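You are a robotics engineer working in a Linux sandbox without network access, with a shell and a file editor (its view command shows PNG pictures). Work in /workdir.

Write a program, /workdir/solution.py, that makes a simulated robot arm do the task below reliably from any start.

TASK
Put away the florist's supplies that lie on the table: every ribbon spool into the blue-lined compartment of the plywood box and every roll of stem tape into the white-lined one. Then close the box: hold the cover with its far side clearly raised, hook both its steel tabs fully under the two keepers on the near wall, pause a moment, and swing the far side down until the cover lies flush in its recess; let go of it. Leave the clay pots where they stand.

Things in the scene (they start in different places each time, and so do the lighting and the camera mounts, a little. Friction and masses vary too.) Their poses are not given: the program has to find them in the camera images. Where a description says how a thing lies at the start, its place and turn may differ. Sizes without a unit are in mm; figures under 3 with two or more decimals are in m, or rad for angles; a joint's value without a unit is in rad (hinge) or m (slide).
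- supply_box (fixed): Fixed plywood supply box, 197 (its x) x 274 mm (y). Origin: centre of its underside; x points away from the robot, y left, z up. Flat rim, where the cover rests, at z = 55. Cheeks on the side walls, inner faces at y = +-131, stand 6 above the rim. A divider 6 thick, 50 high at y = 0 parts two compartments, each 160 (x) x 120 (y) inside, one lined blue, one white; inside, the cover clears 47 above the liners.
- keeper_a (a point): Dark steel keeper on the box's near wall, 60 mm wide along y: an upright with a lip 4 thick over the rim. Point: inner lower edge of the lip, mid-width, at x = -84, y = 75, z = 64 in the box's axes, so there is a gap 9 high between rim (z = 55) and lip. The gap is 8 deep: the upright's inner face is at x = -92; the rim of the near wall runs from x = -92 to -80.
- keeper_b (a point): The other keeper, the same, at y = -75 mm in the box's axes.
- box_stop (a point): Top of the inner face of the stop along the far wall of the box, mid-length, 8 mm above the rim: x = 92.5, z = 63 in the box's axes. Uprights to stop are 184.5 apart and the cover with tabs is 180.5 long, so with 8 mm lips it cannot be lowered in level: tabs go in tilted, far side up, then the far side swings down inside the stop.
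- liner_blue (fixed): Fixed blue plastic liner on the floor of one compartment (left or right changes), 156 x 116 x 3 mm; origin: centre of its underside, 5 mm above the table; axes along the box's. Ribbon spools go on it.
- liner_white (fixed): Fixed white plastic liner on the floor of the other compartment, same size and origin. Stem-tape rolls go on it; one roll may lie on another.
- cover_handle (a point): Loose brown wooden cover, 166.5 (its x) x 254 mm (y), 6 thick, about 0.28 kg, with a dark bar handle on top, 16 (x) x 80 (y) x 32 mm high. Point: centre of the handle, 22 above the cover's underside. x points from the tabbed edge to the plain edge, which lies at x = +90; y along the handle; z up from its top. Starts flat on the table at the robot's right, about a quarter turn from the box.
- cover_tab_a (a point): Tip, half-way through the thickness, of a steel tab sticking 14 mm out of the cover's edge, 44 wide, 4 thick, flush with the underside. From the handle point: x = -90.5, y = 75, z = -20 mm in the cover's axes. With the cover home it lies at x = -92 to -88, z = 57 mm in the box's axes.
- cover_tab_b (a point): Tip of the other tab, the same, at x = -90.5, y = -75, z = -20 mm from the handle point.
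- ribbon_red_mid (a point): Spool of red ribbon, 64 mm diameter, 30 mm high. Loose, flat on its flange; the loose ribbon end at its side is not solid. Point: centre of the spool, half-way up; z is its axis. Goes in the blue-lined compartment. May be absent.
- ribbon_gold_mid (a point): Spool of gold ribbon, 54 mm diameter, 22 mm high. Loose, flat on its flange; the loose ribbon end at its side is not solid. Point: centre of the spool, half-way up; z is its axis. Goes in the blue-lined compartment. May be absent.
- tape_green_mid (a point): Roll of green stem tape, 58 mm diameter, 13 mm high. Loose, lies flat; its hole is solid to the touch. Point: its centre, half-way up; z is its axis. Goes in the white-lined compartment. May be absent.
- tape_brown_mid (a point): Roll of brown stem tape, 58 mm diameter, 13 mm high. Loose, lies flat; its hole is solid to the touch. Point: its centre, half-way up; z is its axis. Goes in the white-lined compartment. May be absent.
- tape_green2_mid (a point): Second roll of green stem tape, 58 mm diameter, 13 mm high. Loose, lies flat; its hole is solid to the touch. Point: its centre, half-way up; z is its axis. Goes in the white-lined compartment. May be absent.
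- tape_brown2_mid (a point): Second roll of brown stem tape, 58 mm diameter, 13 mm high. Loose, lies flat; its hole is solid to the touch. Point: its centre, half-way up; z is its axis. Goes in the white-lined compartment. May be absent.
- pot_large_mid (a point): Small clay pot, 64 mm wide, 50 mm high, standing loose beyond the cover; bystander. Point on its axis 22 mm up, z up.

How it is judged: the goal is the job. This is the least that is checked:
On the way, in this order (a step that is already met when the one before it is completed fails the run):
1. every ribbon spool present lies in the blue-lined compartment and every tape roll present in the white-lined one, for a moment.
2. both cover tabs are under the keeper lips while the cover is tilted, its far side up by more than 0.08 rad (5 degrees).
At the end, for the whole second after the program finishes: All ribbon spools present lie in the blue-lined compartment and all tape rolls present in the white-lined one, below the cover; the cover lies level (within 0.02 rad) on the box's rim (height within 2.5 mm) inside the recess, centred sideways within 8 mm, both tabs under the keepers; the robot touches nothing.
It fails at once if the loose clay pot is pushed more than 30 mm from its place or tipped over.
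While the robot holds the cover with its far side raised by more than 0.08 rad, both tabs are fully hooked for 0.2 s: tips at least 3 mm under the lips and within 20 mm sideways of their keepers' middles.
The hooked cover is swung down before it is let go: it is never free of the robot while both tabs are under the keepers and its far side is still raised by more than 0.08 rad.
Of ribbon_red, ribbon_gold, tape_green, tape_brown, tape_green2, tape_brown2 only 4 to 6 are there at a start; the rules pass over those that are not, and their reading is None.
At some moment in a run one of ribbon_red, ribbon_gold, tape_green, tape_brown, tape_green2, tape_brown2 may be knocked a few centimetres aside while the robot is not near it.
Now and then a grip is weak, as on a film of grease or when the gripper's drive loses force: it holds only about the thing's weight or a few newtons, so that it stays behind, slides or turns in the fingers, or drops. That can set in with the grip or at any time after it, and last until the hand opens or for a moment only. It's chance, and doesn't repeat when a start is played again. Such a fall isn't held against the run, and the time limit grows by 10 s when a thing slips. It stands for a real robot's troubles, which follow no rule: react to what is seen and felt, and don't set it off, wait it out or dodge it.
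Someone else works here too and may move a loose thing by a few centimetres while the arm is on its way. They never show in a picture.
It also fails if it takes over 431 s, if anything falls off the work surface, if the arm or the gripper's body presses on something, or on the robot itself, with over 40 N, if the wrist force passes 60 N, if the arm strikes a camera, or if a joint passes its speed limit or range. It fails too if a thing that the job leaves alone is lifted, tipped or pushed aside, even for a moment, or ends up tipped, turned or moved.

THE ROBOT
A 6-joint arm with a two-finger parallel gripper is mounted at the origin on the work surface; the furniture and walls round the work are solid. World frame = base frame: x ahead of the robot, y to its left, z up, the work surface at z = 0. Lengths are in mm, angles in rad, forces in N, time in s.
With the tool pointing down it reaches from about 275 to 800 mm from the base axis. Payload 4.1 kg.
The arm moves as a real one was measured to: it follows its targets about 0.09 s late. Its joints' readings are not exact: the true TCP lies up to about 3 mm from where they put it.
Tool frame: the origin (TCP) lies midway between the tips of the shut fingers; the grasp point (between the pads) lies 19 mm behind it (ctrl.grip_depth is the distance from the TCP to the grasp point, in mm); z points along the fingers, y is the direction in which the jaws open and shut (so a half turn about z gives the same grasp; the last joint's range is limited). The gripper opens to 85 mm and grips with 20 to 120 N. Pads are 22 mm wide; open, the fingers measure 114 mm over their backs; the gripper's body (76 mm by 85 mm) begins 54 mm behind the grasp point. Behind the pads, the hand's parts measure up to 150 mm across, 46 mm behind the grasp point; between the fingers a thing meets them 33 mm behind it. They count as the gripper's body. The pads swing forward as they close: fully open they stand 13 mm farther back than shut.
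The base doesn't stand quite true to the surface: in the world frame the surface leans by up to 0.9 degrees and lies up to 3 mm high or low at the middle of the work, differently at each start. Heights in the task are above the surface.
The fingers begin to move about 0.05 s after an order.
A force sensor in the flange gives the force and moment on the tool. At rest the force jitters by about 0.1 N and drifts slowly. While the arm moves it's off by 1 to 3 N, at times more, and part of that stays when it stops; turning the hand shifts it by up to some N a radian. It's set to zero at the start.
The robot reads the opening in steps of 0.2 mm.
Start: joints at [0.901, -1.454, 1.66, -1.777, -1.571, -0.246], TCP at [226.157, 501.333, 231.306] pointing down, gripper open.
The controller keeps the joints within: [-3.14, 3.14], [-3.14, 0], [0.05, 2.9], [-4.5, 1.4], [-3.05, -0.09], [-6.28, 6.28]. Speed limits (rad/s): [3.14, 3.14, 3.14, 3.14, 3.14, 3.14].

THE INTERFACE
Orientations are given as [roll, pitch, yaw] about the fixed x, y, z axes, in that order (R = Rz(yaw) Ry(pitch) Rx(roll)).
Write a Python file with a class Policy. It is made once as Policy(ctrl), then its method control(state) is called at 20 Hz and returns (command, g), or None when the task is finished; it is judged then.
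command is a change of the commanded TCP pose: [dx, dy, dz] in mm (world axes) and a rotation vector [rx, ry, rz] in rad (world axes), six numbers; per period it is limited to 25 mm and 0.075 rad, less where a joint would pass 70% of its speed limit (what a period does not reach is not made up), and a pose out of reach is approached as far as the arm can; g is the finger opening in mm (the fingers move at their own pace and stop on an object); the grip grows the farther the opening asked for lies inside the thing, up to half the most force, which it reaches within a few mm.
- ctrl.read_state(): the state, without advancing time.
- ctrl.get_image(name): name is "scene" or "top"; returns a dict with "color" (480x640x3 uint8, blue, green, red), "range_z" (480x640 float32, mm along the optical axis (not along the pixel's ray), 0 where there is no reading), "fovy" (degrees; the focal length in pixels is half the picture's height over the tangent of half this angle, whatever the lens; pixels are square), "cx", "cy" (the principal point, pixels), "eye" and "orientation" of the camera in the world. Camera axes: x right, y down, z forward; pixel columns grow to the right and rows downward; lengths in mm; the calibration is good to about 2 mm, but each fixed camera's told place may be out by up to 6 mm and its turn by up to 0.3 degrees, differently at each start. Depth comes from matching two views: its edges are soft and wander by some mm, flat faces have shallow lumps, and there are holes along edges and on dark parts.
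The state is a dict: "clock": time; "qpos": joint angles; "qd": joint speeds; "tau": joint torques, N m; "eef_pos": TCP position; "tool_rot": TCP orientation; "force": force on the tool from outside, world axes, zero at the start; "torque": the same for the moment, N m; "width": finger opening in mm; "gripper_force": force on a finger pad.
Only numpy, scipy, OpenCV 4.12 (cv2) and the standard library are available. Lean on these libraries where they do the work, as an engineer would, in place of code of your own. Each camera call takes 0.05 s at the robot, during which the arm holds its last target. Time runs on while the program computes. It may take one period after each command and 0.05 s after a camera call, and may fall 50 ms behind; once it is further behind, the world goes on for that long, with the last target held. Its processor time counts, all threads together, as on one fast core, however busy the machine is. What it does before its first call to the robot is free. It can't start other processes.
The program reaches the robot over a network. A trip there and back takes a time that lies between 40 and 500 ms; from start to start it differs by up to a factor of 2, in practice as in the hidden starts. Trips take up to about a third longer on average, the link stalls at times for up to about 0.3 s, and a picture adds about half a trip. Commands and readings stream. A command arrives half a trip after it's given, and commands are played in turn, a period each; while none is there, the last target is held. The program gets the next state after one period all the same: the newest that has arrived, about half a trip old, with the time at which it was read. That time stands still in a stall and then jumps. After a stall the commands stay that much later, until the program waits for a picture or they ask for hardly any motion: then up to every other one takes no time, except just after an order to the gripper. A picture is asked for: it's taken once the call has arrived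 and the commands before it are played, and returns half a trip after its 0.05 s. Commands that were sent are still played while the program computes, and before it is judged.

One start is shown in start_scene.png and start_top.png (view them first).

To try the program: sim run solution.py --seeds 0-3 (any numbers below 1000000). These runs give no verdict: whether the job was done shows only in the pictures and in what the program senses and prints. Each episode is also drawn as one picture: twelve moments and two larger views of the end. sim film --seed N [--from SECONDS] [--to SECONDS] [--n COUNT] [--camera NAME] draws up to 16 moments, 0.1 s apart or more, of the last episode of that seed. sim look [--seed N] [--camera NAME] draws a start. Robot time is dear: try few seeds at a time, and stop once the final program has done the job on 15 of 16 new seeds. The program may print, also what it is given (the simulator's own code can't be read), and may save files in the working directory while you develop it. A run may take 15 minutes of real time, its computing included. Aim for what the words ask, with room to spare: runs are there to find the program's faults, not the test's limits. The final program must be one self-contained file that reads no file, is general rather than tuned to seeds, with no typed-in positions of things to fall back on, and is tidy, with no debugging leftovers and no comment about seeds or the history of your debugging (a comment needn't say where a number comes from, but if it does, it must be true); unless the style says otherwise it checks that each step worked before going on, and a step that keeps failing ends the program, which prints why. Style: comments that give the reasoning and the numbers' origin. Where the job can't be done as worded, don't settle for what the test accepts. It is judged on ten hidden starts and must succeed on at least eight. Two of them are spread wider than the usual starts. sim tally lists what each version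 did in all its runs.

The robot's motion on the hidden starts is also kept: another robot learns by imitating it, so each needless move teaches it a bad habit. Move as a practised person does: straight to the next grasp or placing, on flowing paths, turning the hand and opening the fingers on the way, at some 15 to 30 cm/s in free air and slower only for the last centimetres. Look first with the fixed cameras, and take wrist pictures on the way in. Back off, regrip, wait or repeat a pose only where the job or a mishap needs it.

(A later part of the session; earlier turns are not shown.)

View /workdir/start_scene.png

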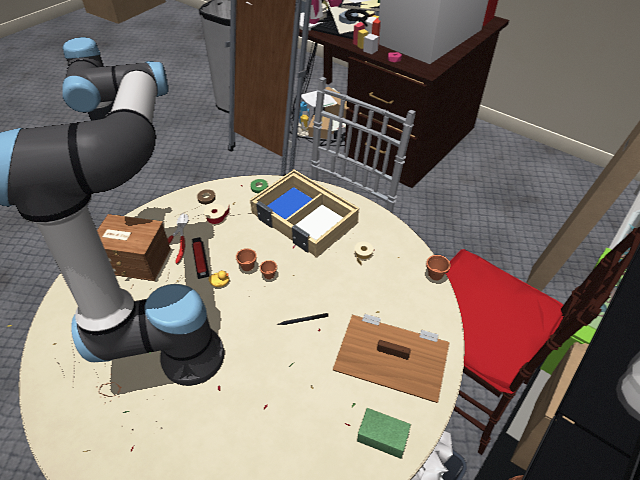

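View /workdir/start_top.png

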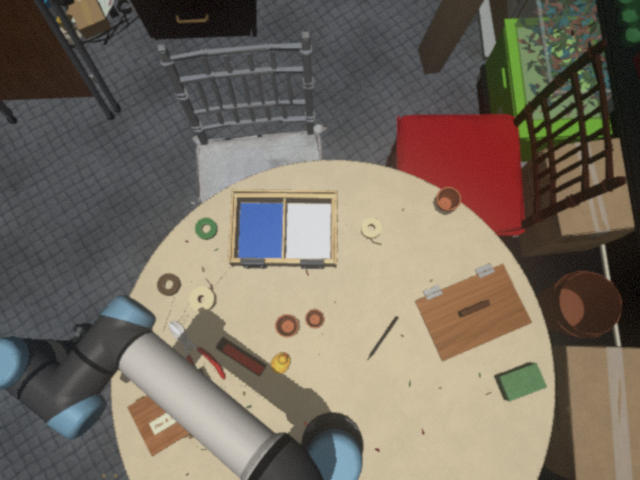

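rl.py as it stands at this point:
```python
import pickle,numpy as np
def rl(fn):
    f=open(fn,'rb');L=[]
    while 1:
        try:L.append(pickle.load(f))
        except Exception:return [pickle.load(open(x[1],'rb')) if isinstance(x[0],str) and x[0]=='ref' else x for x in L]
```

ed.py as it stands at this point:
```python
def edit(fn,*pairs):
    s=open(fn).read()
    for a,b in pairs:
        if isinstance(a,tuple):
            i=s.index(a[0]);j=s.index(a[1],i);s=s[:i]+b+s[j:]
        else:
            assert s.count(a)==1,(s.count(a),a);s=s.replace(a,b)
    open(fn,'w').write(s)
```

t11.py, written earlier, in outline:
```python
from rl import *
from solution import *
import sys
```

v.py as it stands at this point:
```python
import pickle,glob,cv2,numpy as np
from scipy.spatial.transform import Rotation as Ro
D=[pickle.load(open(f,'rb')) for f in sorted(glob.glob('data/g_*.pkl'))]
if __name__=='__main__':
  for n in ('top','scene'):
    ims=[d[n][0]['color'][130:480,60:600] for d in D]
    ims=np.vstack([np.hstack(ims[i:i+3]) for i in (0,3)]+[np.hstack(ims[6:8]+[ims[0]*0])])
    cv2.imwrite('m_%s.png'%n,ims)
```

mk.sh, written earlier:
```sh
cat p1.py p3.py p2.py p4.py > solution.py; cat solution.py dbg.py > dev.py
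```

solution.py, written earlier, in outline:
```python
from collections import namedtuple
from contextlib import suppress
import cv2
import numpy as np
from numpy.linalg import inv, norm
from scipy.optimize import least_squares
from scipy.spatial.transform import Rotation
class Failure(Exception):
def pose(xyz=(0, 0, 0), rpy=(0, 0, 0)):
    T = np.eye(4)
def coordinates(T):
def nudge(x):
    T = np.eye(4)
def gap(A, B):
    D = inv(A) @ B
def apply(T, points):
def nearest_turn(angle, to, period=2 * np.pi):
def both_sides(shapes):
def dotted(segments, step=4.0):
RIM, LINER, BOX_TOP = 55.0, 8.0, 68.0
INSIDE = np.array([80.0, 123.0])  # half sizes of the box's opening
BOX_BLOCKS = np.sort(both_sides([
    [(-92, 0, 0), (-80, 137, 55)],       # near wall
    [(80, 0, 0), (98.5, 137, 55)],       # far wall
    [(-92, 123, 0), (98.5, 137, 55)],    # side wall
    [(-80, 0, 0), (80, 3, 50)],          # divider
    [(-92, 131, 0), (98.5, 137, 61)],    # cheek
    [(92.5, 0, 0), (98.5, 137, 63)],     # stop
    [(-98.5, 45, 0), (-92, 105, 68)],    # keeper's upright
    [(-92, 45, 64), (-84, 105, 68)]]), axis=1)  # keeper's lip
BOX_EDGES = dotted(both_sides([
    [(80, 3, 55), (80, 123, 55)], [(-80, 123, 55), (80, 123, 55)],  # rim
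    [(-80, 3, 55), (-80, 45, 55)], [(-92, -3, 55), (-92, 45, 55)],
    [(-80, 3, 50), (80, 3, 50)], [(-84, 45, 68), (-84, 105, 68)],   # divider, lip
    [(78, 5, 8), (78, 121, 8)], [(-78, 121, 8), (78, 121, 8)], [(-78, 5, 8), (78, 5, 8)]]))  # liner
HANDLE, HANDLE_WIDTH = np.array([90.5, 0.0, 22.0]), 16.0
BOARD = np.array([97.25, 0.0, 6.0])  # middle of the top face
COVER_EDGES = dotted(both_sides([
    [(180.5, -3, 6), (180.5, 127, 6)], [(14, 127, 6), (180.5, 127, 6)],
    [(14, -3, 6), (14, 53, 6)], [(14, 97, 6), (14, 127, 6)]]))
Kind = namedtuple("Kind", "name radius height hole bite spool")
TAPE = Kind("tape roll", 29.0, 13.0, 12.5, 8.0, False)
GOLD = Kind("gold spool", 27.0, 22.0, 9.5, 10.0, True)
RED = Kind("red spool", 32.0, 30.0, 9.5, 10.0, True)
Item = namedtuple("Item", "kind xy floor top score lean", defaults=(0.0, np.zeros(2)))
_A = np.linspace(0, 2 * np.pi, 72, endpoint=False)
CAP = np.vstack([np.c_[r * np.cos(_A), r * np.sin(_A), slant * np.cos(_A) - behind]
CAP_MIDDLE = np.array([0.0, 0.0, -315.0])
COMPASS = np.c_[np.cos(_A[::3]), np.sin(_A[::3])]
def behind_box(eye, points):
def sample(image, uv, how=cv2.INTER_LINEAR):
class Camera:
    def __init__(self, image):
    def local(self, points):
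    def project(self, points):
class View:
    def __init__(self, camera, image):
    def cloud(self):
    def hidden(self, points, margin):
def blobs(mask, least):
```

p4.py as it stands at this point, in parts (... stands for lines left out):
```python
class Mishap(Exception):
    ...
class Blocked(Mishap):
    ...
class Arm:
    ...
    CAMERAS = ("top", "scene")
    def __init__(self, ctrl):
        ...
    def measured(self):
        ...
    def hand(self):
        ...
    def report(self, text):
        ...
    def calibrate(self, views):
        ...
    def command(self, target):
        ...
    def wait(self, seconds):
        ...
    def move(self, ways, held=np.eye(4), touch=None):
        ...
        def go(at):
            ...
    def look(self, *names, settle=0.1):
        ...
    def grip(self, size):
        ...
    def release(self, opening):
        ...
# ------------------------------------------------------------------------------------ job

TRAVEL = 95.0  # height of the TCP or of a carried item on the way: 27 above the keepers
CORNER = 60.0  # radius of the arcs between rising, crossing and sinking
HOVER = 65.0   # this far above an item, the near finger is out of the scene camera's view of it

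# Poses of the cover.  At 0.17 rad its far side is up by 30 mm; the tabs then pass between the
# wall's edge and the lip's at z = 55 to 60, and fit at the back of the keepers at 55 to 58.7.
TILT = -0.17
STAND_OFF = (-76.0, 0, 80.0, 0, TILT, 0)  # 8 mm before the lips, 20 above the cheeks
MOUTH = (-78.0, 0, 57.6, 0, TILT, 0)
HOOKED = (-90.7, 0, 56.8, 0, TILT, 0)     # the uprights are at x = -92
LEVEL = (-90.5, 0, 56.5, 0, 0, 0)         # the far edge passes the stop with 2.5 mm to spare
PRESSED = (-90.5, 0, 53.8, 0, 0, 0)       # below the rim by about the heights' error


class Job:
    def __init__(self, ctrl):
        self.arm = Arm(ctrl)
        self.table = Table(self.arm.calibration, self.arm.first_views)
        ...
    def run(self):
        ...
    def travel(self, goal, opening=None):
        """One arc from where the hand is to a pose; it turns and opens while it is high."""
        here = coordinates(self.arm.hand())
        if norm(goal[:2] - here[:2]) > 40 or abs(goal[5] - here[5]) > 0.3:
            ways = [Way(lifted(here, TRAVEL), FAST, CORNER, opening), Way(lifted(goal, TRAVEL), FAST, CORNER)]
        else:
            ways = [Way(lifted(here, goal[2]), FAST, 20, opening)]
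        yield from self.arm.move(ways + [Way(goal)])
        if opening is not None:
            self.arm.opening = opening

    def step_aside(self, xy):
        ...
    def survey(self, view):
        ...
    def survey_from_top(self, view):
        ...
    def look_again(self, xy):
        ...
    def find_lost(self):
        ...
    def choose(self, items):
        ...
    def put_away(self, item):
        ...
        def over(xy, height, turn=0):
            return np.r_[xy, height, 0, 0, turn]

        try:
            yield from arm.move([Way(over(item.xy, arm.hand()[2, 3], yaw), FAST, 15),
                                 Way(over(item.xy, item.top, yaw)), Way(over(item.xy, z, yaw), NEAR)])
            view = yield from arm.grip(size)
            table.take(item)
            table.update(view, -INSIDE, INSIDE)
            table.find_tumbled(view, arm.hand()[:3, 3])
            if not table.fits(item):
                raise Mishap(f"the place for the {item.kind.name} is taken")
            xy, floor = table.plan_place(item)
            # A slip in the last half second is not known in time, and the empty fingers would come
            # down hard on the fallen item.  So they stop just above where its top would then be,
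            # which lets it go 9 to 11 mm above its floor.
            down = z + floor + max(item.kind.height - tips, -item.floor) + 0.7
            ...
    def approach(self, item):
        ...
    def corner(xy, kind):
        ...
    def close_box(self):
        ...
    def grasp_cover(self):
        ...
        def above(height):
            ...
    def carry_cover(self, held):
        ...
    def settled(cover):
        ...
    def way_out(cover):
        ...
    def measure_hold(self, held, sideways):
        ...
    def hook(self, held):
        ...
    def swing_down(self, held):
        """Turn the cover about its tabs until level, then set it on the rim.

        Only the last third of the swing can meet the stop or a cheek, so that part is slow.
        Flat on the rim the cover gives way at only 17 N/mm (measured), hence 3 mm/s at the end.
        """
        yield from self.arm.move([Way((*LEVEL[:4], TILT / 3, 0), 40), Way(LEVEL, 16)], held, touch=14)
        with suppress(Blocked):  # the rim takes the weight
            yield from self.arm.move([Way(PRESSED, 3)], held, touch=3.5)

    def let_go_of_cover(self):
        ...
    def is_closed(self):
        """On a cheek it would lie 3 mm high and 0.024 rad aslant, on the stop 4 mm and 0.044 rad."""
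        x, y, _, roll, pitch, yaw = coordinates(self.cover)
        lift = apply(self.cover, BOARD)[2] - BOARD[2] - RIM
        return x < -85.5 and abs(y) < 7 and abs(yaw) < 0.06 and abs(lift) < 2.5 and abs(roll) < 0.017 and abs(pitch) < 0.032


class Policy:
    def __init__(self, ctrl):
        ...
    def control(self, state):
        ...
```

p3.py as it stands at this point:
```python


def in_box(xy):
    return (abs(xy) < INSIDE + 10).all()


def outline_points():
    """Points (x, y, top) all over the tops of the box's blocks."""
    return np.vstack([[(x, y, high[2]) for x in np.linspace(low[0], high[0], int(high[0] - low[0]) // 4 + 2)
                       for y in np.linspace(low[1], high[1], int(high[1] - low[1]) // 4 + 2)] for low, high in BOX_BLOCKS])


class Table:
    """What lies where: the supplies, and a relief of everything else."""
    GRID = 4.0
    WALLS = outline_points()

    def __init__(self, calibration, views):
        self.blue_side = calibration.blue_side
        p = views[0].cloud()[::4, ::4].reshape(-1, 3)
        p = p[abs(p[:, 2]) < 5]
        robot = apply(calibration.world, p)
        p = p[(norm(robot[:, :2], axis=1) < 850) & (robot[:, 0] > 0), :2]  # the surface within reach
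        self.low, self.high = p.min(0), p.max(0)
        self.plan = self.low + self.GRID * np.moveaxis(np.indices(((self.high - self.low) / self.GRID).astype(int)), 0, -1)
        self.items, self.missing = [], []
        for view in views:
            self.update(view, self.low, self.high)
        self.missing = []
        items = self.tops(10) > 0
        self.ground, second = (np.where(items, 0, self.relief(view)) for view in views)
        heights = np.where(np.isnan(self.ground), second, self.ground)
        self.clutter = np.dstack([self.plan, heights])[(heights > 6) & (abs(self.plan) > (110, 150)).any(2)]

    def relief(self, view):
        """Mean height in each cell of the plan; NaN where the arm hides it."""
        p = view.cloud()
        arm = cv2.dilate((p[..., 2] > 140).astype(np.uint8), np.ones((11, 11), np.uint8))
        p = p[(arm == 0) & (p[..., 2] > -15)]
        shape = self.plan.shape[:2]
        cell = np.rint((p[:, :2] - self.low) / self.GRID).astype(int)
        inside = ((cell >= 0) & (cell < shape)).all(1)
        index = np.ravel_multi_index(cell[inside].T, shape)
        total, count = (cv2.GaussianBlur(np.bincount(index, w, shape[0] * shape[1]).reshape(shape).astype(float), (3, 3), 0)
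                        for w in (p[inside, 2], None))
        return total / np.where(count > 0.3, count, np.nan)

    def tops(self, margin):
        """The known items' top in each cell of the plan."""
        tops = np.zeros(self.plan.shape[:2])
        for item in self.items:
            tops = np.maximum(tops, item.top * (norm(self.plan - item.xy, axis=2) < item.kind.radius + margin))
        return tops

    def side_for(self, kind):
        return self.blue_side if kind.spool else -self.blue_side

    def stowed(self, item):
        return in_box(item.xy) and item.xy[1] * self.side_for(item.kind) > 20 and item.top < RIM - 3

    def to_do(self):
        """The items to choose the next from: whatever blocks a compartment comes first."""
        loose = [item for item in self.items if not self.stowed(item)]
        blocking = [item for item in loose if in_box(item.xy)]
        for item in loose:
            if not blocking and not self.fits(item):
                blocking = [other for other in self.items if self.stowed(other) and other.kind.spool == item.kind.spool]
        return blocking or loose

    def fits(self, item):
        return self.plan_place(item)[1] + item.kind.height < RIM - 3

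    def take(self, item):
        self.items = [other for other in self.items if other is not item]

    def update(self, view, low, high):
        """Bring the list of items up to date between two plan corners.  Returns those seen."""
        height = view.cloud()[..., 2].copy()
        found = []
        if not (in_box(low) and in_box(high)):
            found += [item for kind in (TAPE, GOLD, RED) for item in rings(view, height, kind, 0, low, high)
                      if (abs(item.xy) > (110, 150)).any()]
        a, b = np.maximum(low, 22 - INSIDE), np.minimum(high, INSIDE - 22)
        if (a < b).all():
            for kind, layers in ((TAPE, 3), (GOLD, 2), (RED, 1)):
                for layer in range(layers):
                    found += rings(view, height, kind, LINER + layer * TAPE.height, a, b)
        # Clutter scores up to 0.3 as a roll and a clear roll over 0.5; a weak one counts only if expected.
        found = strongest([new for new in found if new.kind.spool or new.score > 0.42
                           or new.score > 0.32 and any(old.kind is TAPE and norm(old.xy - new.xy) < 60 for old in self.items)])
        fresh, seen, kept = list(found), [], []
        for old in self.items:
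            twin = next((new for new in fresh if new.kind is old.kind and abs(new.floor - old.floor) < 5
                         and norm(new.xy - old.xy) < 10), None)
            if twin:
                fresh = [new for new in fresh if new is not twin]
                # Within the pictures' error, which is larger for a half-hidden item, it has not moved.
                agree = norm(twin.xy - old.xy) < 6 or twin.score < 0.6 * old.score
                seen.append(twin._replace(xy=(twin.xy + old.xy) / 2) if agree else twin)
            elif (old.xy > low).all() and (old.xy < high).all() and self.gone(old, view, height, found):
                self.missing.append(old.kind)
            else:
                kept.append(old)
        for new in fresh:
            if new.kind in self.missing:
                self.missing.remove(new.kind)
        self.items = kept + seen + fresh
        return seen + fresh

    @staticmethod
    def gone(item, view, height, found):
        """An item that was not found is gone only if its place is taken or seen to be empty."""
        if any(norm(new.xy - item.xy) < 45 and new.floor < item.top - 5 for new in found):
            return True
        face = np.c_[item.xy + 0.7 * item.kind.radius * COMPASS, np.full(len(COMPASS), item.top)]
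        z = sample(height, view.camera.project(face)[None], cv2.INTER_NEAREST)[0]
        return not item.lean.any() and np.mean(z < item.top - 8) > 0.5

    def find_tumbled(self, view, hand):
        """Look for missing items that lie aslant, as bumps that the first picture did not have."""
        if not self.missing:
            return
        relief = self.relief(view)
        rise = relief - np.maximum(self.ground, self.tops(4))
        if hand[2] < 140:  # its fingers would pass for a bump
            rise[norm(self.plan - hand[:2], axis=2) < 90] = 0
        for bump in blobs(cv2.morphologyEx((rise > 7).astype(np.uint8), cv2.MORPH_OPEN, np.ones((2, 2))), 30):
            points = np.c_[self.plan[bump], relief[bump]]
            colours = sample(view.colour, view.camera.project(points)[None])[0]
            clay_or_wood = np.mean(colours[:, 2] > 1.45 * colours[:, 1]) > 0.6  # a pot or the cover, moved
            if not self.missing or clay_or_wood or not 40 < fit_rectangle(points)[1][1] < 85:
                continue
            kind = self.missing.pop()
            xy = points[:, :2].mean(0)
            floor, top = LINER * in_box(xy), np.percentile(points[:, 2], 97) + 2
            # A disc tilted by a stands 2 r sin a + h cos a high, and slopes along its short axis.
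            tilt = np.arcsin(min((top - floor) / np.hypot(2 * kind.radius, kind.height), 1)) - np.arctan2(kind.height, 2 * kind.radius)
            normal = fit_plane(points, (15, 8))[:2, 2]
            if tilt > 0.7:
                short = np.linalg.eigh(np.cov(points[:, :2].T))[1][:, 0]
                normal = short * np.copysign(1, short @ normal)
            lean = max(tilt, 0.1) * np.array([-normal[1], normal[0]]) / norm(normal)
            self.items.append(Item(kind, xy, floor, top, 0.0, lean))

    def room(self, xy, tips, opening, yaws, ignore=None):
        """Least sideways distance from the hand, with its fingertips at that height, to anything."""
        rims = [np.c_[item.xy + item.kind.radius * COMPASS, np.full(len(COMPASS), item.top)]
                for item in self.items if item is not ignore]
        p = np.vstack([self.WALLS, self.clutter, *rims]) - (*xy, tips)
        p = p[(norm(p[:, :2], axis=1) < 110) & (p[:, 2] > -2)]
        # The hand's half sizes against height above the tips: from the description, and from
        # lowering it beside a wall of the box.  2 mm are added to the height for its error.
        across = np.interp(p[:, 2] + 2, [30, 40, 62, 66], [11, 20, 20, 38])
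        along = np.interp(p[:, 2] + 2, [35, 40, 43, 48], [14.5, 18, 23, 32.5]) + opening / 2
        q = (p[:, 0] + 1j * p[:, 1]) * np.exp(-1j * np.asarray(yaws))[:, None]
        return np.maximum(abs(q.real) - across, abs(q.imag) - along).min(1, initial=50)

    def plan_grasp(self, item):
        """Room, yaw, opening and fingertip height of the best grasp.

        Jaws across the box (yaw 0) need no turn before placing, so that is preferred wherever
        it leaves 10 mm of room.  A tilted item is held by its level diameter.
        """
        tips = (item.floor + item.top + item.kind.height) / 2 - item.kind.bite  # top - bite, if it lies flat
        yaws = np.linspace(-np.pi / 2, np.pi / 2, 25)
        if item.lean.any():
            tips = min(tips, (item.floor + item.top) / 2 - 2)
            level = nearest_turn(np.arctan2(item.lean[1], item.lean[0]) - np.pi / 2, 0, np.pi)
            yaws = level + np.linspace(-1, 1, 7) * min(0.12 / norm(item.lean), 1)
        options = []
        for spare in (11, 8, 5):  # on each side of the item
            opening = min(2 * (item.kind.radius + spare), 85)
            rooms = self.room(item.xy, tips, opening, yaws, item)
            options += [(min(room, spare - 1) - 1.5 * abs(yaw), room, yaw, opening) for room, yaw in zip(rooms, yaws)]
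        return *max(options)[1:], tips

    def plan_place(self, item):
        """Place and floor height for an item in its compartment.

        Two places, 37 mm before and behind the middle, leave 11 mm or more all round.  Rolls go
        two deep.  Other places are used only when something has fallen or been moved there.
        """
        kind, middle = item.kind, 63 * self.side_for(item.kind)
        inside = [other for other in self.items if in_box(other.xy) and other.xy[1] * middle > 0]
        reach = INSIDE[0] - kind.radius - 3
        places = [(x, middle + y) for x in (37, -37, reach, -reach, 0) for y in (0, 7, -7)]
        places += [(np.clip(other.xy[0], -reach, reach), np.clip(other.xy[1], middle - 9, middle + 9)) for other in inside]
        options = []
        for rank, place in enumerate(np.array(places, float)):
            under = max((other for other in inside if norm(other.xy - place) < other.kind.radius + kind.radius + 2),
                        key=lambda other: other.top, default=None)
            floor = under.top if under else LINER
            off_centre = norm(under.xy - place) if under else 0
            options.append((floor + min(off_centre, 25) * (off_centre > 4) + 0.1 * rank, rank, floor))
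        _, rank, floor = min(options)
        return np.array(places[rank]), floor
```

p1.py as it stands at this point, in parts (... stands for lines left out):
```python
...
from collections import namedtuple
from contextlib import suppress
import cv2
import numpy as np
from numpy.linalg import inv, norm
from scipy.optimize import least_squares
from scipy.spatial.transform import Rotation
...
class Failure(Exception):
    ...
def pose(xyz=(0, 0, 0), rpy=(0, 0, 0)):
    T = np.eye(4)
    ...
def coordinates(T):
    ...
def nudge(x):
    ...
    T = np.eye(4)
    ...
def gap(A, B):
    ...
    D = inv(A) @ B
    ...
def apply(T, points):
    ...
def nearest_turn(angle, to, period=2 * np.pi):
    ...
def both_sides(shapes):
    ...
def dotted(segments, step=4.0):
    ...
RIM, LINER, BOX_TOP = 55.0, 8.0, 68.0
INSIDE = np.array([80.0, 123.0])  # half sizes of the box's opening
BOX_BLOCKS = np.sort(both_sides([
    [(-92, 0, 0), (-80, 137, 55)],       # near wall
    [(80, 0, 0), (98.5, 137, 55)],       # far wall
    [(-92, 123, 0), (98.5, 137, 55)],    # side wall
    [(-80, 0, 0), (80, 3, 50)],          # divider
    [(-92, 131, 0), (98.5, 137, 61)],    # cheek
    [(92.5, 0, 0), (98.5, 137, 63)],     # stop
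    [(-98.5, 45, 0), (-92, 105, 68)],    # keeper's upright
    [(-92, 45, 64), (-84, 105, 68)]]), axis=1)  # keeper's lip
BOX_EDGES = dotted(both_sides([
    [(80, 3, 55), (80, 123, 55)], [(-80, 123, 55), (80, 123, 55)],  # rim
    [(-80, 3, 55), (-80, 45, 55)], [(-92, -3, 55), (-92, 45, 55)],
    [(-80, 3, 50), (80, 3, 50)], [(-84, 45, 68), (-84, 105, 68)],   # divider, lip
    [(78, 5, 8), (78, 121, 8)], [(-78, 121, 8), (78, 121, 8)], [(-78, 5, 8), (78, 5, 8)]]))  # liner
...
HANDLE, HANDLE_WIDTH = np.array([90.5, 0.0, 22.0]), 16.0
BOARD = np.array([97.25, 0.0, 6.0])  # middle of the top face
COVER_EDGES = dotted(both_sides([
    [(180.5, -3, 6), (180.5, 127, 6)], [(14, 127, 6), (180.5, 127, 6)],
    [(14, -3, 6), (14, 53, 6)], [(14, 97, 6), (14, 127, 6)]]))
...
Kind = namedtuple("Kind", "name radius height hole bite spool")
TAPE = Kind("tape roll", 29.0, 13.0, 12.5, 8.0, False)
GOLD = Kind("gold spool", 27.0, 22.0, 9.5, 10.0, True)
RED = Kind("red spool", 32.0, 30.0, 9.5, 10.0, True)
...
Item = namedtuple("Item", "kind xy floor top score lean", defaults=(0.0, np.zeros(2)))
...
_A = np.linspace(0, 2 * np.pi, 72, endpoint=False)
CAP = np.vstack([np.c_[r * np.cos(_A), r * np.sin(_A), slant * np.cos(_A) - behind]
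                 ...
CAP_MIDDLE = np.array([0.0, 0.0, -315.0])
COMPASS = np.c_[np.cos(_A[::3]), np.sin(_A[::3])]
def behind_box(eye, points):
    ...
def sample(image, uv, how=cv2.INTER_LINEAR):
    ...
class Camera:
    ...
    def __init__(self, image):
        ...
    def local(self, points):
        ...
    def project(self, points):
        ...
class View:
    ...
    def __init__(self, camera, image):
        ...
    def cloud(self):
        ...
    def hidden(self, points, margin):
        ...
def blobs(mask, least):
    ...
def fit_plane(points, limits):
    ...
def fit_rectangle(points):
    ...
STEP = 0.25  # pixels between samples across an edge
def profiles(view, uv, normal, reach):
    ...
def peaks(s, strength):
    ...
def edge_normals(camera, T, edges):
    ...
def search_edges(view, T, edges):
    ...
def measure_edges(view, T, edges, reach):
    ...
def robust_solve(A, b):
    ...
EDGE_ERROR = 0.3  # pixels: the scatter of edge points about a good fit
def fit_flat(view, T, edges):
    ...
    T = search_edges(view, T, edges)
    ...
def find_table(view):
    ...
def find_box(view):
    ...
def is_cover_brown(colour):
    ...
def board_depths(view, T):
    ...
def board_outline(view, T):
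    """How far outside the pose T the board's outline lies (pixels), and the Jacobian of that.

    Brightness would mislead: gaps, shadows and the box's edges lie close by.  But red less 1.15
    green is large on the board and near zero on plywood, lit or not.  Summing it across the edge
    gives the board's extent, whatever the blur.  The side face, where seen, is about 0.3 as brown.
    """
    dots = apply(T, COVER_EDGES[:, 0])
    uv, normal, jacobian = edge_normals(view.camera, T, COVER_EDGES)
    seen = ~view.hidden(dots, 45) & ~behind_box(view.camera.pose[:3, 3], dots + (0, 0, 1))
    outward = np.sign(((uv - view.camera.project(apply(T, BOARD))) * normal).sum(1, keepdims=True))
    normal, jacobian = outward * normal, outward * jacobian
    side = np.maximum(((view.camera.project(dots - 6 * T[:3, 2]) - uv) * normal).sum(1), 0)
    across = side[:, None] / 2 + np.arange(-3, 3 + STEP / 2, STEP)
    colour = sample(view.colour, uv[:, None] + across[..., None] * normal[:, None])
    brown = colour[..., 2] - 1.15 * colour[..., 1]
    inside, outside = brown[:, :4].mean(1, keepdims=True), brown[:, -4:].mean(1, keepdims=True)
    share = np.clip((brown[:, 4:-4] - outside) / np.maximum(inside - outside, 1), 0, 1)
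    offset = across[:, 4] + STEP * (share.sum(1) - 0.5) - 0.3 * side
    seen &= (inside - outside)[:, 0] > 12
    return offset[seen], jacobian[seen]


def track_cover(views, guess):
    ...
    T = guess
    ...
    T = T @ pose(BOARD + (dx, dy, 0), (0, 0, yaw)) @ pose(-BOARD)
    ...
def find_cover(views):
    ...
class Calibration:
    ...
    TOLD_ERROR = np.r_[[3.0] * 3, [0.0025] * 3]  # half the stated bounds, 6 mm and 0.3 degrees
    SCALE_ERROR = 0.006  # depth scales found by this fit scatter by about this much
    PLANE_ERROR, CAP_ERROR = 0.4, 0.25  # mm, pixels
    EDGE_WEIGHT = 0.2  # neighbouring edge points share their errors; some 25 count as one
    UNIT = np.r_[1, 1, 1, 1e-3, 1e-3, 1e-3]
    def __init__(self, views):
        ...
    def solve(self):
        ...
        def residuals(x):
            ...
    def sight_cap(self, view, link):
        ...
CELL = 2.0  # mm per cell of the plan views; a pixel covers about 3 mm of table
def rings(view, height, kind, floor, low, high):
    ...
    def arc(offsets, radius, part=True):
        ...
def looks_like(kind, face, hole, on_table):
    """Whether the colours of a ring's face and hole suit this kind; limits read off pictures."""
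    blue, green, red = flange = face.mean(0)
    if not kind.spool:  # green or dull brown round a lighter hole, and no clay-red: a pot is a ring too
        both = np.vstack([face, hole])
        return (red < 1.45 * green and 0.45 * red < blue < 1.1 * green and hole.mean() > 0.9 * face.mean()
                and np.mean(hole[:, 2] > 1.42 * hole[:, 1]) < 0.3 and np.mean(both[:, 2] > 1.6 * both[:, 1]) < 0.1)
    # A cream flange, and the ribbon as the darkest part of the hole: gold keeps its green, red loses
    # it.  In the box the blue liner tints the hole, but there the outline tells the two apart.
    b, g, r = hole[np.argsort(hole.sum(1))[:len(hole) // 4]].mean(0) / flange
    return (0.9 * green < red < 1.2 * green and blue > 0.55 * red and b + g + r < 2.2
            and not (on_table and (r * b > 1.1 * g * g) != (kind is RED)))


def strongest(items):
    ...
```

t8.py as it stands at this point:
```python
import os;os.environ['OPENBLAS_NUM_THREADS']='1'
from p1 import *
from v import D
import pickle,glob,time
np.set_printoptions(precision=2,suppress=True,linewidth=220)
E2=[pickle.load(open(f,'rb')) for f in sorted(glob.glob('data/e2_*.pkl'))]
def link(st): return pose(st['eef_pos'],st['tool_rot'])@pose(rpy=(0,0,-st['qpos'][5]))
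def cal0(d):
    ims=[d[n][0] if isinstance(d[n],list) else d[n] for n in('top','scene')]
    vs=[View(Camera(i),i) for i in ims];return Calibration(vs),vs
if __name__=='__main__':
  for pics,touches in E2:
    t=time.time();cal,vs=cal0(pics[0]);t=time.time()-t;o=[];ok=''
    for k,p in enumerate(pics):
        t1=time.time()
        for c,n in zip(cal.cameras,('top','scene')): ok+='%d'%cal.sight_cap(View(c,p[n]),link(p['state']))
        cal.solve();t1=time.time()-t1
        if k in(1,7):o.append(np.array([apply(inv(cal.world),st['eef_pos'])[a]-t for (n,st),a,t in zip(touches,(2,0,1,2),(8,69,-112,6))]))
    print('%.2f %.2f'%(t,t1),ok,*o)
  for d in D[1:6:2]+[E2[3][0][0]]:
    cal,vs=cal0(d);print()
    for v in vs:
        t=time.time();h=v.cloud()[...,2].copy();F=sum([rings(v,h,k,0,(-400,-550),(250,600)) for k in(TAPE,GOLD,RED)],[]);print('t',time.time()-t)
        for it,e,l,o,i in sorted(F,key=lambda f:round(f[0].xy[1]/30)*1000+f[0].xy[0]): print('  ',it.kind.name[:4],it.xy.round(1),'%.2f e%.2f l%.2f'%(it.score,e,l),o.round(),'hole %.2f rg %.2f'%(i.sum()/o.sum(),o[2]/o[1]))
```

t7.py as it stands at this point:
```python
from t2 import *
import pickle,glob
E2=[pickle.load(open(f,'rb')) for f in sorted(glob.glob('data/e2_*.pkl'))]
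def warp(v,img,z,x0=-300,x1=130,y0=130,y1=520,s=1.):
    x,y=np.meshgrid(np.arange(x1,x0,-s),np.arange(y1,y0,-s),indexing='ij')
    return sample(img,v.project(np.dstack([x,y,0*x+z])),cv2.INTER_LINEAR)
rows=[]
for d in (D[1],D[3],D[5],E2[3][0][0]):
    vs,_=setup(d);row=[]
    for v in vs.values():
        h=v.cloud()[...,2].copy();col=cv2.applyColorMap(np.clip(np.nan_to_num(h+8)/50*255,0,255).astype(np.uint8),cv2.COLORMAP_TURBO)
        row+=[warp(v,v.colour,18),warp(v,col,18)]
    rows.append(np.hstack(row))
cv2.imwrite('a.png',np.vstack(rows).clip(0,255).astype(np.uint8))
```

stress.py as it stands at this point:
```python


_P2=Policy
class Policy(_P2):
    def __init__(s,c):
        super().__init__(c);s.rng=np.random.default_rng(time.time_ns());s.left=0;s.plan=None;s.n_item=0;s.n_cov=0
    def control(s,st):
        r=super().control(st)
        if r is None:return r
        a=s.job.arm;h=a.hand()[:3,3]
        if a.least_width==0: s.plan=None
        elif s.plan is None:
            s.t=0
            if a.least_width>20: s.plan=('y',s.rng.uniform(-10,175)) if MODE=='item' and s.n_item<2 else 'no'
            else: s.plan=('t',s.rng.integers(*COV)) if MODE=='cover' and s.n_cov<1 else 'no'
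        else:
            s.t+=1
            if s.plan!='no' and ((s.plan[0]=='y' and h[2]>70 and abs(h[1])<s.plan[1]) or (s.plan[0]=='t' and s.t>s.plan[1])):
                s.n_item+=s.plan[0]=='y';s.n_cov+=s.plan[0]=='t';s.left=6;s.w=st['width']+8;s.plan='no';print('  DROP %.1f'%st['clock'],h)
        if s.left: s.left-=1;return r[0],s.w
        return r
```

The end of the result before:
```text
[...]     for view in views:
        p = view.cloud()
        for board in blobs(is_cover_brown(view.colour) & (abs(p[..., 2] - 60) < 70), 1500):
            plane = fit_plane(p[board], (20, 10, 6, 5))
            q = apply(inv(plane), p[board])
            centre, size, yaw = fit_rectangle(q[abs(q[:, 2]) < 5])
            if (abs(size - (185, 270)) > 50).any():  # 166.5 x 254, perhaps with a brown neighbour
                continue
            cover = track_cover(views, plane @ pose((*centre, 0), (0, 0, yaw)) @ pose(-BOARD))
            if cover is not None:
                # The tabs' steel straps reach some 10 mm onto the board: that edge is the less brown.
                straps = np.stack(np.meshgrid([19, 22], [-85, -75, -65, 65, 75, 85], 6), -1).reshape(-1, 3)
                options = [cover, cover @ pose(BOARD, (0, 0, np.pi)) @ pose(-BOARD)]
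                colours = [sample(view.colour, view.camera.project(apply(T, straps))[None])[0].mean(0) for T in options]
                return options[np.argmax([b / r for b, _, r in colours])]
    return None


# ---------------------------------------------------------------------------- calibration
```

```bash
cd /workdir; cat > seat.py <<'E'
from rl import *
import sys
from solution import *
for fn in sys.argv[1:]:
    f=open(fn,'rb');L=[]
    while 1:
        try:x=pickle.load(f)
        except Exception:break
        if x[0]=='tick':L.append(x)
    k=max(i for i in range(1,len(L)) if L[i][3]==45 and L[i-1][3]<20)
    zf=min(x[2][2] for x in L[k-25:k+1]);W=L[k][4];f0=np.median([x[1]['force'][2] for x in L[k-14:k-6]])
    S=[(apply(inv(W),x[1]['eef_pos'])[2]-zf,x[1]['force'][2]-f0) for x in L[k-8:k+14] if x[1]['gripper_force']>20]
    c=[z for z,F in S if F>2];F=np.array([x[1]['force'] for x in L[k-110:k-25]])
    print(fn,'contact at z=%s'%('%.1f'%(53.8+c[0]) if c else None),'peak %.0f'%max(F for z,F in S),'hook force range',np.ptp(F,axis=0).round(1))
E
python3 seat.py data/r_104172561.pkl data/r_104097398.pkl data/r_104041826.pkl data/r_104042864.pkl data/r_177026665.pkl data/r_187522543.pkl data/r_192106738.pkl data/r_200162541.pkl
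cat > ends.py <<'E'
import cv2,sys,glob,numpy as np,os
T=[]
for s in range(int(sys.argv[1]),int(sys.argv[2])+1):
    im=cv2.imread(max(glob.glob('pics/film_*_%d.png'%s),key=os.path.getmtime));t=np.hstack([im[790:1060,90:510],cv2.resize(im[820:955,830:1010],None,fx=2,fy=2,interpolation=cv2.INTER_CUBIC)]);cv2.putText(t,str(s),(4,20),0,.7,(0,255,255),2);T.append(t)
T+=[T[0]*0]*(len(T)%2);cv2.imwrite('a.png',np.vstack([np.hstack(T[i:i+2]) for i in range(0,len(T),2)]))
E
python3 ends.py 40 47
```

View /workdir/a.png

```text
data/r_104172561.pkl contact at z=53.9 peak 5 hook force range [2.  1.7 2.5]
data/r_104097398.pkl contact at z=54.6 peak 15 hook force range [2.2 1.5 2.5]
data/r_104041826.pkl contact at z=53.8 peak 3 hook force range [3.1 1.4 3.6]
data/r_104042864.pkl contact at z=53.9 peak 7 hook force range [2.3 1.7 1.9]
data/r_177026665.pkl contact at z=None peak 2 hook force range [1.3 2.1 2.7]
data/r_187522543.pkl contact at z=54.0 peak 4 hook force range [1.8 1.8 2.2]
data/r_192106738.pkl contact at z=None peak 0 hook force range [1.5 1.5 1.7]
data/r_200162541.pkl contact at z=53.9 peak 6 hook force range [1.9 1.7 1.6]
```

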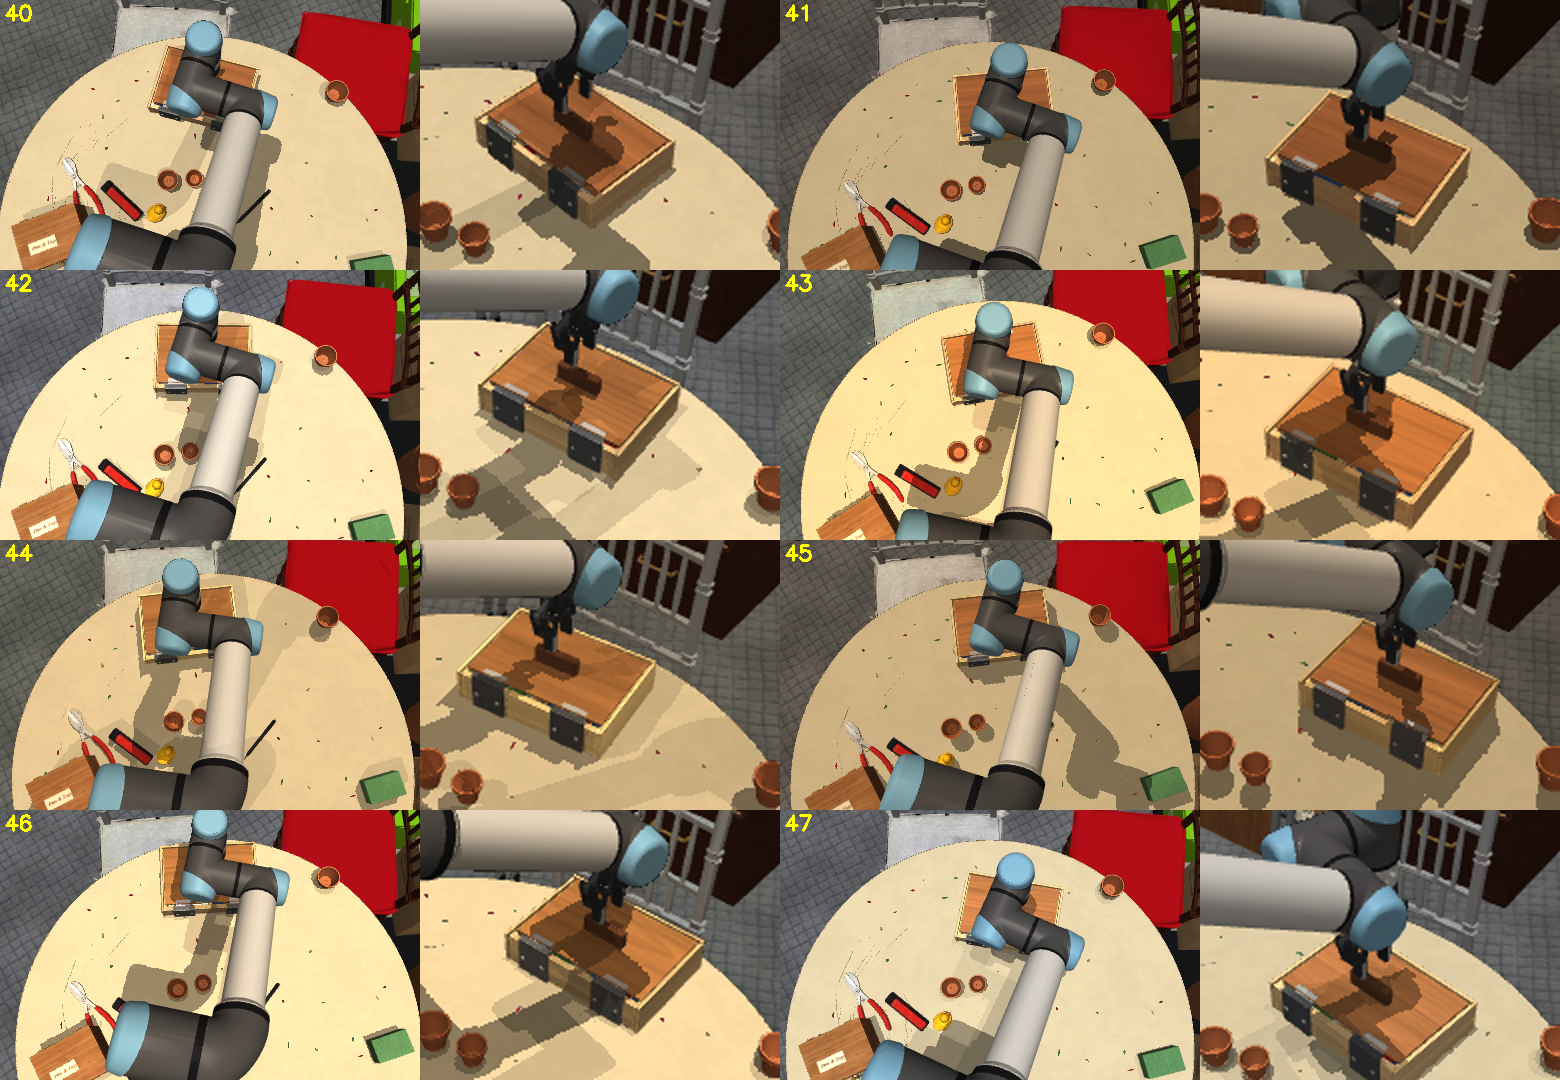

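```bash
cd /workdir; python3 - <<'E'
from ed import edit
edit('p4.py',
("fit at the back of the keepers at 55 to 58.7.\n","fit at the back of the keepers at 55 to 58.7.\n# The heights aim a little low: touching the rim shows that the pictures put the cover 0.5 mm low.\n"),
("57.6, 0, TILT","57.2, 0, TILT"),("56.8, 0, TILT","56.4, 0, TILT"),("56.5, 0, 0, 0","56.2, 0, 0, 0"),("53.8, 0, 0, 0)       # below the rim by about the heights' error","53.2, 0, 0, 0)       # below the rim by more than the heights' error"),
("gives way at only 17 N/mm (measured)","is stiffer, 17 N/mm (measured)"),
("        return x < -85.5 and abs(y) < 7 and abs(yaw) < 0.06 and abs(lift) < 2.5 and abs(roll) < 0.017 and abs(pitch) < 0.032",
 "        in_recess = x < -85.5 and abs(y) < 7 and abs(yaw) < 0.06\n        return in_recess and -4 < lift < 2.2 and abs(roll) < 0.017 and abs(pitch) < 0.032"),
("-item.floor) + 0.7","4 - item.floor) + 0.7"),
("        if norm(goal[:2] - here[:2]) > 40","        joints = self.arm.state[\"qpos\"]\n        here[5] = nearest_turn(here[5], joints[0] - joints[5])  # the true turn, so the last joint never winds up\n        if norm(goal[:2] - here[:2]) > 40"))
edit('p3.py',("            tilt = np.arcsin(min((top - floor) / np.hypot(2 * kind.radius, kind.height), 1)) - np.arctan2(kind.height, 2 * kind.radius)",
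"            diagonal = complex(2 * kind.radius, kind.height)\n            tilt = np.arcsin(min((top - floor) / abs(diagonal), 1)) - np.angle(diagonal)"))
edit('p1.py',("The side face, where seen, is about 0.3 as brown.","The darker side face, where it shows, adds about\n    0.3 of its width (fitted to pictures)."))
E
sh mk.sh; cat > t17.py <<'E'
import os;os.environ['OPENBLAS_NUM_THREADS']='1'
from t11 import *
from v import D
import glob,pickle
from multiprocessing import Pool
P=[[d[n][0] for n in('top','scene')] for d in D]+[[pickle.load(open(f,'rb'))[0][0][n] for n in('top','scene')] for f in sorted(glob.glob('data/e2_*.pkl'))]
P+=[[pickle.load(open(f[:-4]+'_%d.img'%k,'rb'))[2] for k in(1,2)] for f in sorted(glob.glob('data/r_*.pkl'))]
G=[(1,1,1),(.88,1,1.08),(1.12,1,.92),(1,1.07,1),(.65,.65,.65),(1.18,1.18,1.18)]
def f(ims):
    out=[]
    for g in G:
        vs=[View(Camera(i),dict(i,color=np.clip(i['color']*np.array(g),0,255).astype(np.uint8))) for i in ims]
        try:
            cal=Calibration(vs);tb=Table(cal,vs);s=''.join(sorted(i.kind.name[0] for i in tb.items))
            sc=[i for k in(TAPE,GOLD,RED) for o in tb.items if o.kind is k for i in rings(vs[1],vs[1].cloud()[...,2].copy(),k,0,o.xy-10,o.xy+10)]
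            out.append('%-6s%s%s'%(s,'' if len(sc)==len(s) else ' sc%d'%len(sc),'' if abs(coordinates(cal.cover)[5])>2 else ' FLIP'))
        except Failure as e: out.append(str(e)[:16])
    return ' | '.join('%-12s'%o for o in out)
with Pool(4) as p: print('\n'.join(p.map(f,P)))
E
python3 t17.py
```

```text
grttt        | grttt        | grttt        | grttt        | grttt        | grttt       
grtttt       | grtttt       | grtttt       | grtttt       | grtttt       | grtttt      
grtt         | grtt         | grtt         | grtt         | grtt         | grtt        
grtttt       | grtttt       | grtttt       | grtttt       | grtttt       | grtttt      
rttt         | rttt         | rttt         | rttt         | rttt         | rttt        
gtttt        | gtttt        | gtttt        | gtttt        | gtttt        | gtttt       
rttt         | rttt         | rttt         | rttt         | rttt         | rttt        
grttt        | grttt        | grttt        | grttt        | grttt        | grttt       
grtttt       | grtttt       | grtttt       | grtttt       | grtttt       | grtttt      
gtttt        | gtttt        | gtttt        | gtttt        | gtttt        | gtttt       
grtttt       | grtttt       | grtttt       | grtttt       | grtttt       | grtttt      
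rtttt        | rtttt        | rtttt        | rtttt        | rtttt        | rtttt       
grttt        | grttt        | grttt        | grttt        | grttt        | grttt       
grttt        | grttt        | grttt        | grttt        | grttt        | grttt       
grtttt       | grtttt       | grtttt       | grtttt       | grtttt       | grtttt      
grtttt       | grtttt       | grtttt       | grtttt       | grtttt       | grtttt      
gttt         | gttt         | gttt         | gttt         | gttt         | gttt        
grttt        | grttt        | grttt        | grttt        | grttt        | grttt       
grttt        | grttt        | grttt        | grttt        | grttt        | grttt       
rtttt        | rtttt        | rtttt        | rtttt        | rtttt        | rtttt       
grtttt       | grtttt       | grtttt       | grtttt       | grtttt       | grtttt      
grtt         | grtt         | grtt         | grtt         | grtt         | grtt
```

```bash
cd /workdir; python3 - <<'E'
from ed import edit
edit('p1.py',("0.9 * green < red < 1.2 * green","0.85 * green < red < 1.26 * green"))
edit('stress.py',("uniform(-10,175)","uniform(60,190)"))
E
sed -i 's/COV=(15,130)/COV=(20,60)/' mk.sh; rm data/r_*; sh mk.sh; sim run st_item.py --seeds 50-53 | grep -v -e drawn -e ' cover ' -e printed -e unseen; sim run st_cover.py --seeds 54-55 | grep -v -e upd -e drawn -e printed
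```

```text
seed 50: ran (38.26 s, 1.33 s of it while the program computed)
  peaks (forces smoothed over 0.04 s; joint_speed as a share of its limit): {'wrist_N': 45.19, 'joint_speed': 0.28}
    data/r_428149233.pkl
     upd 0.0 + t(-135,482,0|0.86) t(-76,231,0|0.84) t(56,323,0|0.75) g(56,-217,0|0.61) r(20,212,0|0.59) -  []
      DROP 7.8 [  7.13 136.9   95.2 ]
      DROP 13.4 [ 27.17  89.68 108.61]
     upd 16.2 + t(15,35,8|0.42) g(50,75,21|0.35) - t(37,63,8|0.00) ['red spool']
    18.8 s: putting away: it slipped out of the fingers
      touch 23.7 None [51.76 74.41 32.36 -1.06 -9.42  0.47]
      touch 23.9 None [51.74 74.43 32.43 -1.03 -9.33  0.48]
    23.9 s: putting away: something is in the way at [52. 74. 32.]
      touch 24.2 None [ 52.45  73.94  33.8   -2.43 -12.05   0.42]
    24.2 s: putting away: something is in the way at [52. 74. 34.]
     upd 27.9 + g(49,88,21|0.65) -  []
    34.2 s: putting away: there is no room for the fingers round the gold spool
    Stopped: there is no room for the fingers round the gold spool.
seed 51: ran (70.53 s, 1.83 s of it while the program computed)
  peaks (forces smoothed over 0.04 s; joint_speed as a share of its limit): {'wrist_N': 14.02, 'joint_speed': 0.43}; upsets: ['tape_brown knocked at 55.8 s']
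    data/r_428150026.pkl
     upd 0.0 + t(-26,315,0|0.94) t(41,-208,0|0.90) t(-68,444,0|0.86) t(-143,234,0|0.81) r(-135,342,0|0.42) g(-57,198,0|0.41) -  []
      DROP 7.1 [29.34 75.33 95.36]
      DROP 12.0 [-56.1  185.05  96.1 ]
     upd 13.6 + g(-51,190,0|0.35) -  []
    13.6 s: putting away: it slipped out of the fingers
    53.8 s: closing the box: it slipped out of the fingers
     upd 56.6 + t(44,-64,21|0.67) - t(34,-62,21|0.81) []
      touch 67.3 3.5 [-90.57   0.02  55.44   0.14   0.28  -0.03]
    69.0 s: the supplies are put away and the box is closed
seed 52: ran (88.19 s, 2.91 s of it while the program computed)
  peaks (forces smoothed over 0.04 s; joint_speed as a share of its limit): {'wrist_N': 13.9, 'joint_speed': 0.39}; upsets: ['ribbon_red knocked at 20.8 s']
    data/r_428095550.pkl
     upd 0.0 + t(41,245,0|0.88) t(-166,333,0|0.85) t(-79,391,0|0.83) t(-165,431,0|0.82) g(44,-229,0|0.77) r(10,337,0|0.66) -  []
      DROP 7.7 [-11.51 152.28  95.2 ]
     upd 10.1 + t(-12,217,0|0.78) -  []
    10.1 s: putting away: it slipped out of the fingers
      DROP 14.4 [ -1.5  185.05  94.95]
     upd 19.6 + t(0,172,0|0.84) -  []
    19.6 s: putting away: it slipped out of the fingers
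     upd 29.9 + r(62,348,0|0.56) - r(9,338,0|0.64) []
    29.9 s: putting away: the tape roll is not seen under the hand
    42.1 s: putting away: the tape roll is not seen under the hand
      touch 84.9 3.5 [-90.6    0.02  54.32   0.11   0.35   0.01]
    86.7 s: the supplies are put away and the box is closed
seed 53: ran (83.68 s, 2.47 s of it while the program computed)
  peaks (forces smoothed over 0.04 s; joint_speed as a share of its limit): {'wrist_N': 12.5, 'joint_speed': 0.39}; upsets: ['tape_green2 knocked at 46.1 s']
    data/r_428148508.pkl
     upd 0.0 + t(-130,445,0|0.94) t(-94,337,0|0.85) t(57,203,0|0.83) t(7,316,0|0.81) r(29,-234,0|0.65) g(-172,293,0|0.54) -  []
     upd 8.5 + t(-127,443,0|0.62) -  []
    8.5 s: putting away: it slipped out of the fingers
      DROP 12.6 [-36.95 166.36  95.2 ]
     upd 15.2 + t(-28,205,0|0.75) -  []
    15.2 s: putting away: it slipped out of the fingers
      DROP 19.9 [ 32.13 -84.04 108.61]
     upd 22.6 + r(25,-68,8|0.63) -  []
    22.6 s: putting away: it slipped out of the fingers
     upd 46.6 + t(13,-78,8|0.82) t(-47,-62,8|0.63) - t(36,-63,8|0.79) t(-37,-63,8|0.00) []
    82.1 s: the supplies are put away and the box is closed
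4 run
seed 54: ran (78.52 s, 1.89 s of it while the program computed)
  peaks (forces smoothed over 0.04 s; joint_speed as a share of its limit): {'wrist_N': 15.01, 'joint_speed': 0.37}; upsets: ['ribbon_red was moved 30 mm at 3.5 s', 'ribbon_red knocked at 27.0 s']
    data/r_558805705.pkl
      unseen tape roll [-31.25 309.04]
    33.8 s: putting away: the fingers closed to 54 mm, not 64
     cover 49.4 1 [  -42.3  -368.4     0.      0.      0.  -2687.3] -> [  -42.1  -369.4     1.1     1.4    10.6 -2688.2]
      DROP 54.3 [ -5.57 -50.46 120.09]
     cover 56.4 2 [ -76.    0.   80.   -0. -170.   -0.] -> None
     cover 58.5 2 [  -42.3  -368.4     0.      0.      0.  -2687.3] -> None
     cover 61.5 2 [  99.7  -81.5   60.2   14.5  -36.4 2806.5] -> [  98.7  -80.2   60.5   16.7  -38.5 2821.8]
    61.5 s: closing the box: the cover is not seen in the hand
     cover 63.8 1 [ -85.8  -19.1   68.   -16.7   38.5 -319.8] -> [ -85.4  -18.8   67.7  -13.7   29.9 -322.6]
     cover 67.9 2 [ -76.    0.   80.   -0. -170.   -0.] -> [ -77.2    0.1   80.3    7.4 -167.3   -4.6]
     cover 71.9 2 [ -90.7    0.    56.4   -0.  -170.    -0. ] -> [ -91.1    0.2   56.2    4.9 -170.9   -0.4]
     cover 77.0 2 [ -90.9    0.1   56.3    2.4 -170.4   -0.2] -> [-90.1   0.3  56.3  -3.9   7.5  -3. ]
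    77.0 s: the supplies are put away and the box is closed
seed 55: ran (67.71 s, 1.62 s of it while the program computed)
  peaks (forces smoothed over 0.04 s; joint_speed as a share of its limit): {'wrist_N': 14.36, 'joint_speed': 0.34}; upsets: ['ribbon_red was moved 21 mm at 3.2 s']
    data/r_558805705.pkl
     cover 41.8 1 [  -27.8  -279.8     0.      0.      0.  -2795.4] -> [  -26.6  -279.3    -0.5    -1.8    -1.  -2788.9]
      DROP 46.2 [-16.39 -68.77 120.07]
     cover 49.1 2 [  -27.8  -279.8     0.      0.      0.  -2795.4] -> None
     cover 51.6 2 [  76.4 -127.6   61.4   10.2  -21.7 2542.2] -> [  74.  -126.    61.4    7.1  -25.  2547.9]
    51.6 s: closing the box: it slipped out of the fingers
     cover 53.8 1 [ -87.1  -17.2   66.2   -7.1   25.  -593.7] -> [ -86.2  -15.6   65.3   -8.7    9.6 -596.1]
     cover 57.7 2 [ -76.   -0.   80.    0. -170.    0.] -> [ -76.6    0.6   80.4   -0.4 -171.8   -5.4]
     cover 61.4 2 [ -90.7   -0.    56.4    0.  -170.     0. ] -> [ -90.    -0.2   54.5   -0.8 -188.4   -0.2]
     cover 66.2 2 [ -90.3   -0.1   55.4   -0.4 -179.2   -0.1] -> [-89.3   1.2  53.5   5.3  -6.6  -3.5]
    66.2 s: the supplies are put away and the box is closed
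2 run
```

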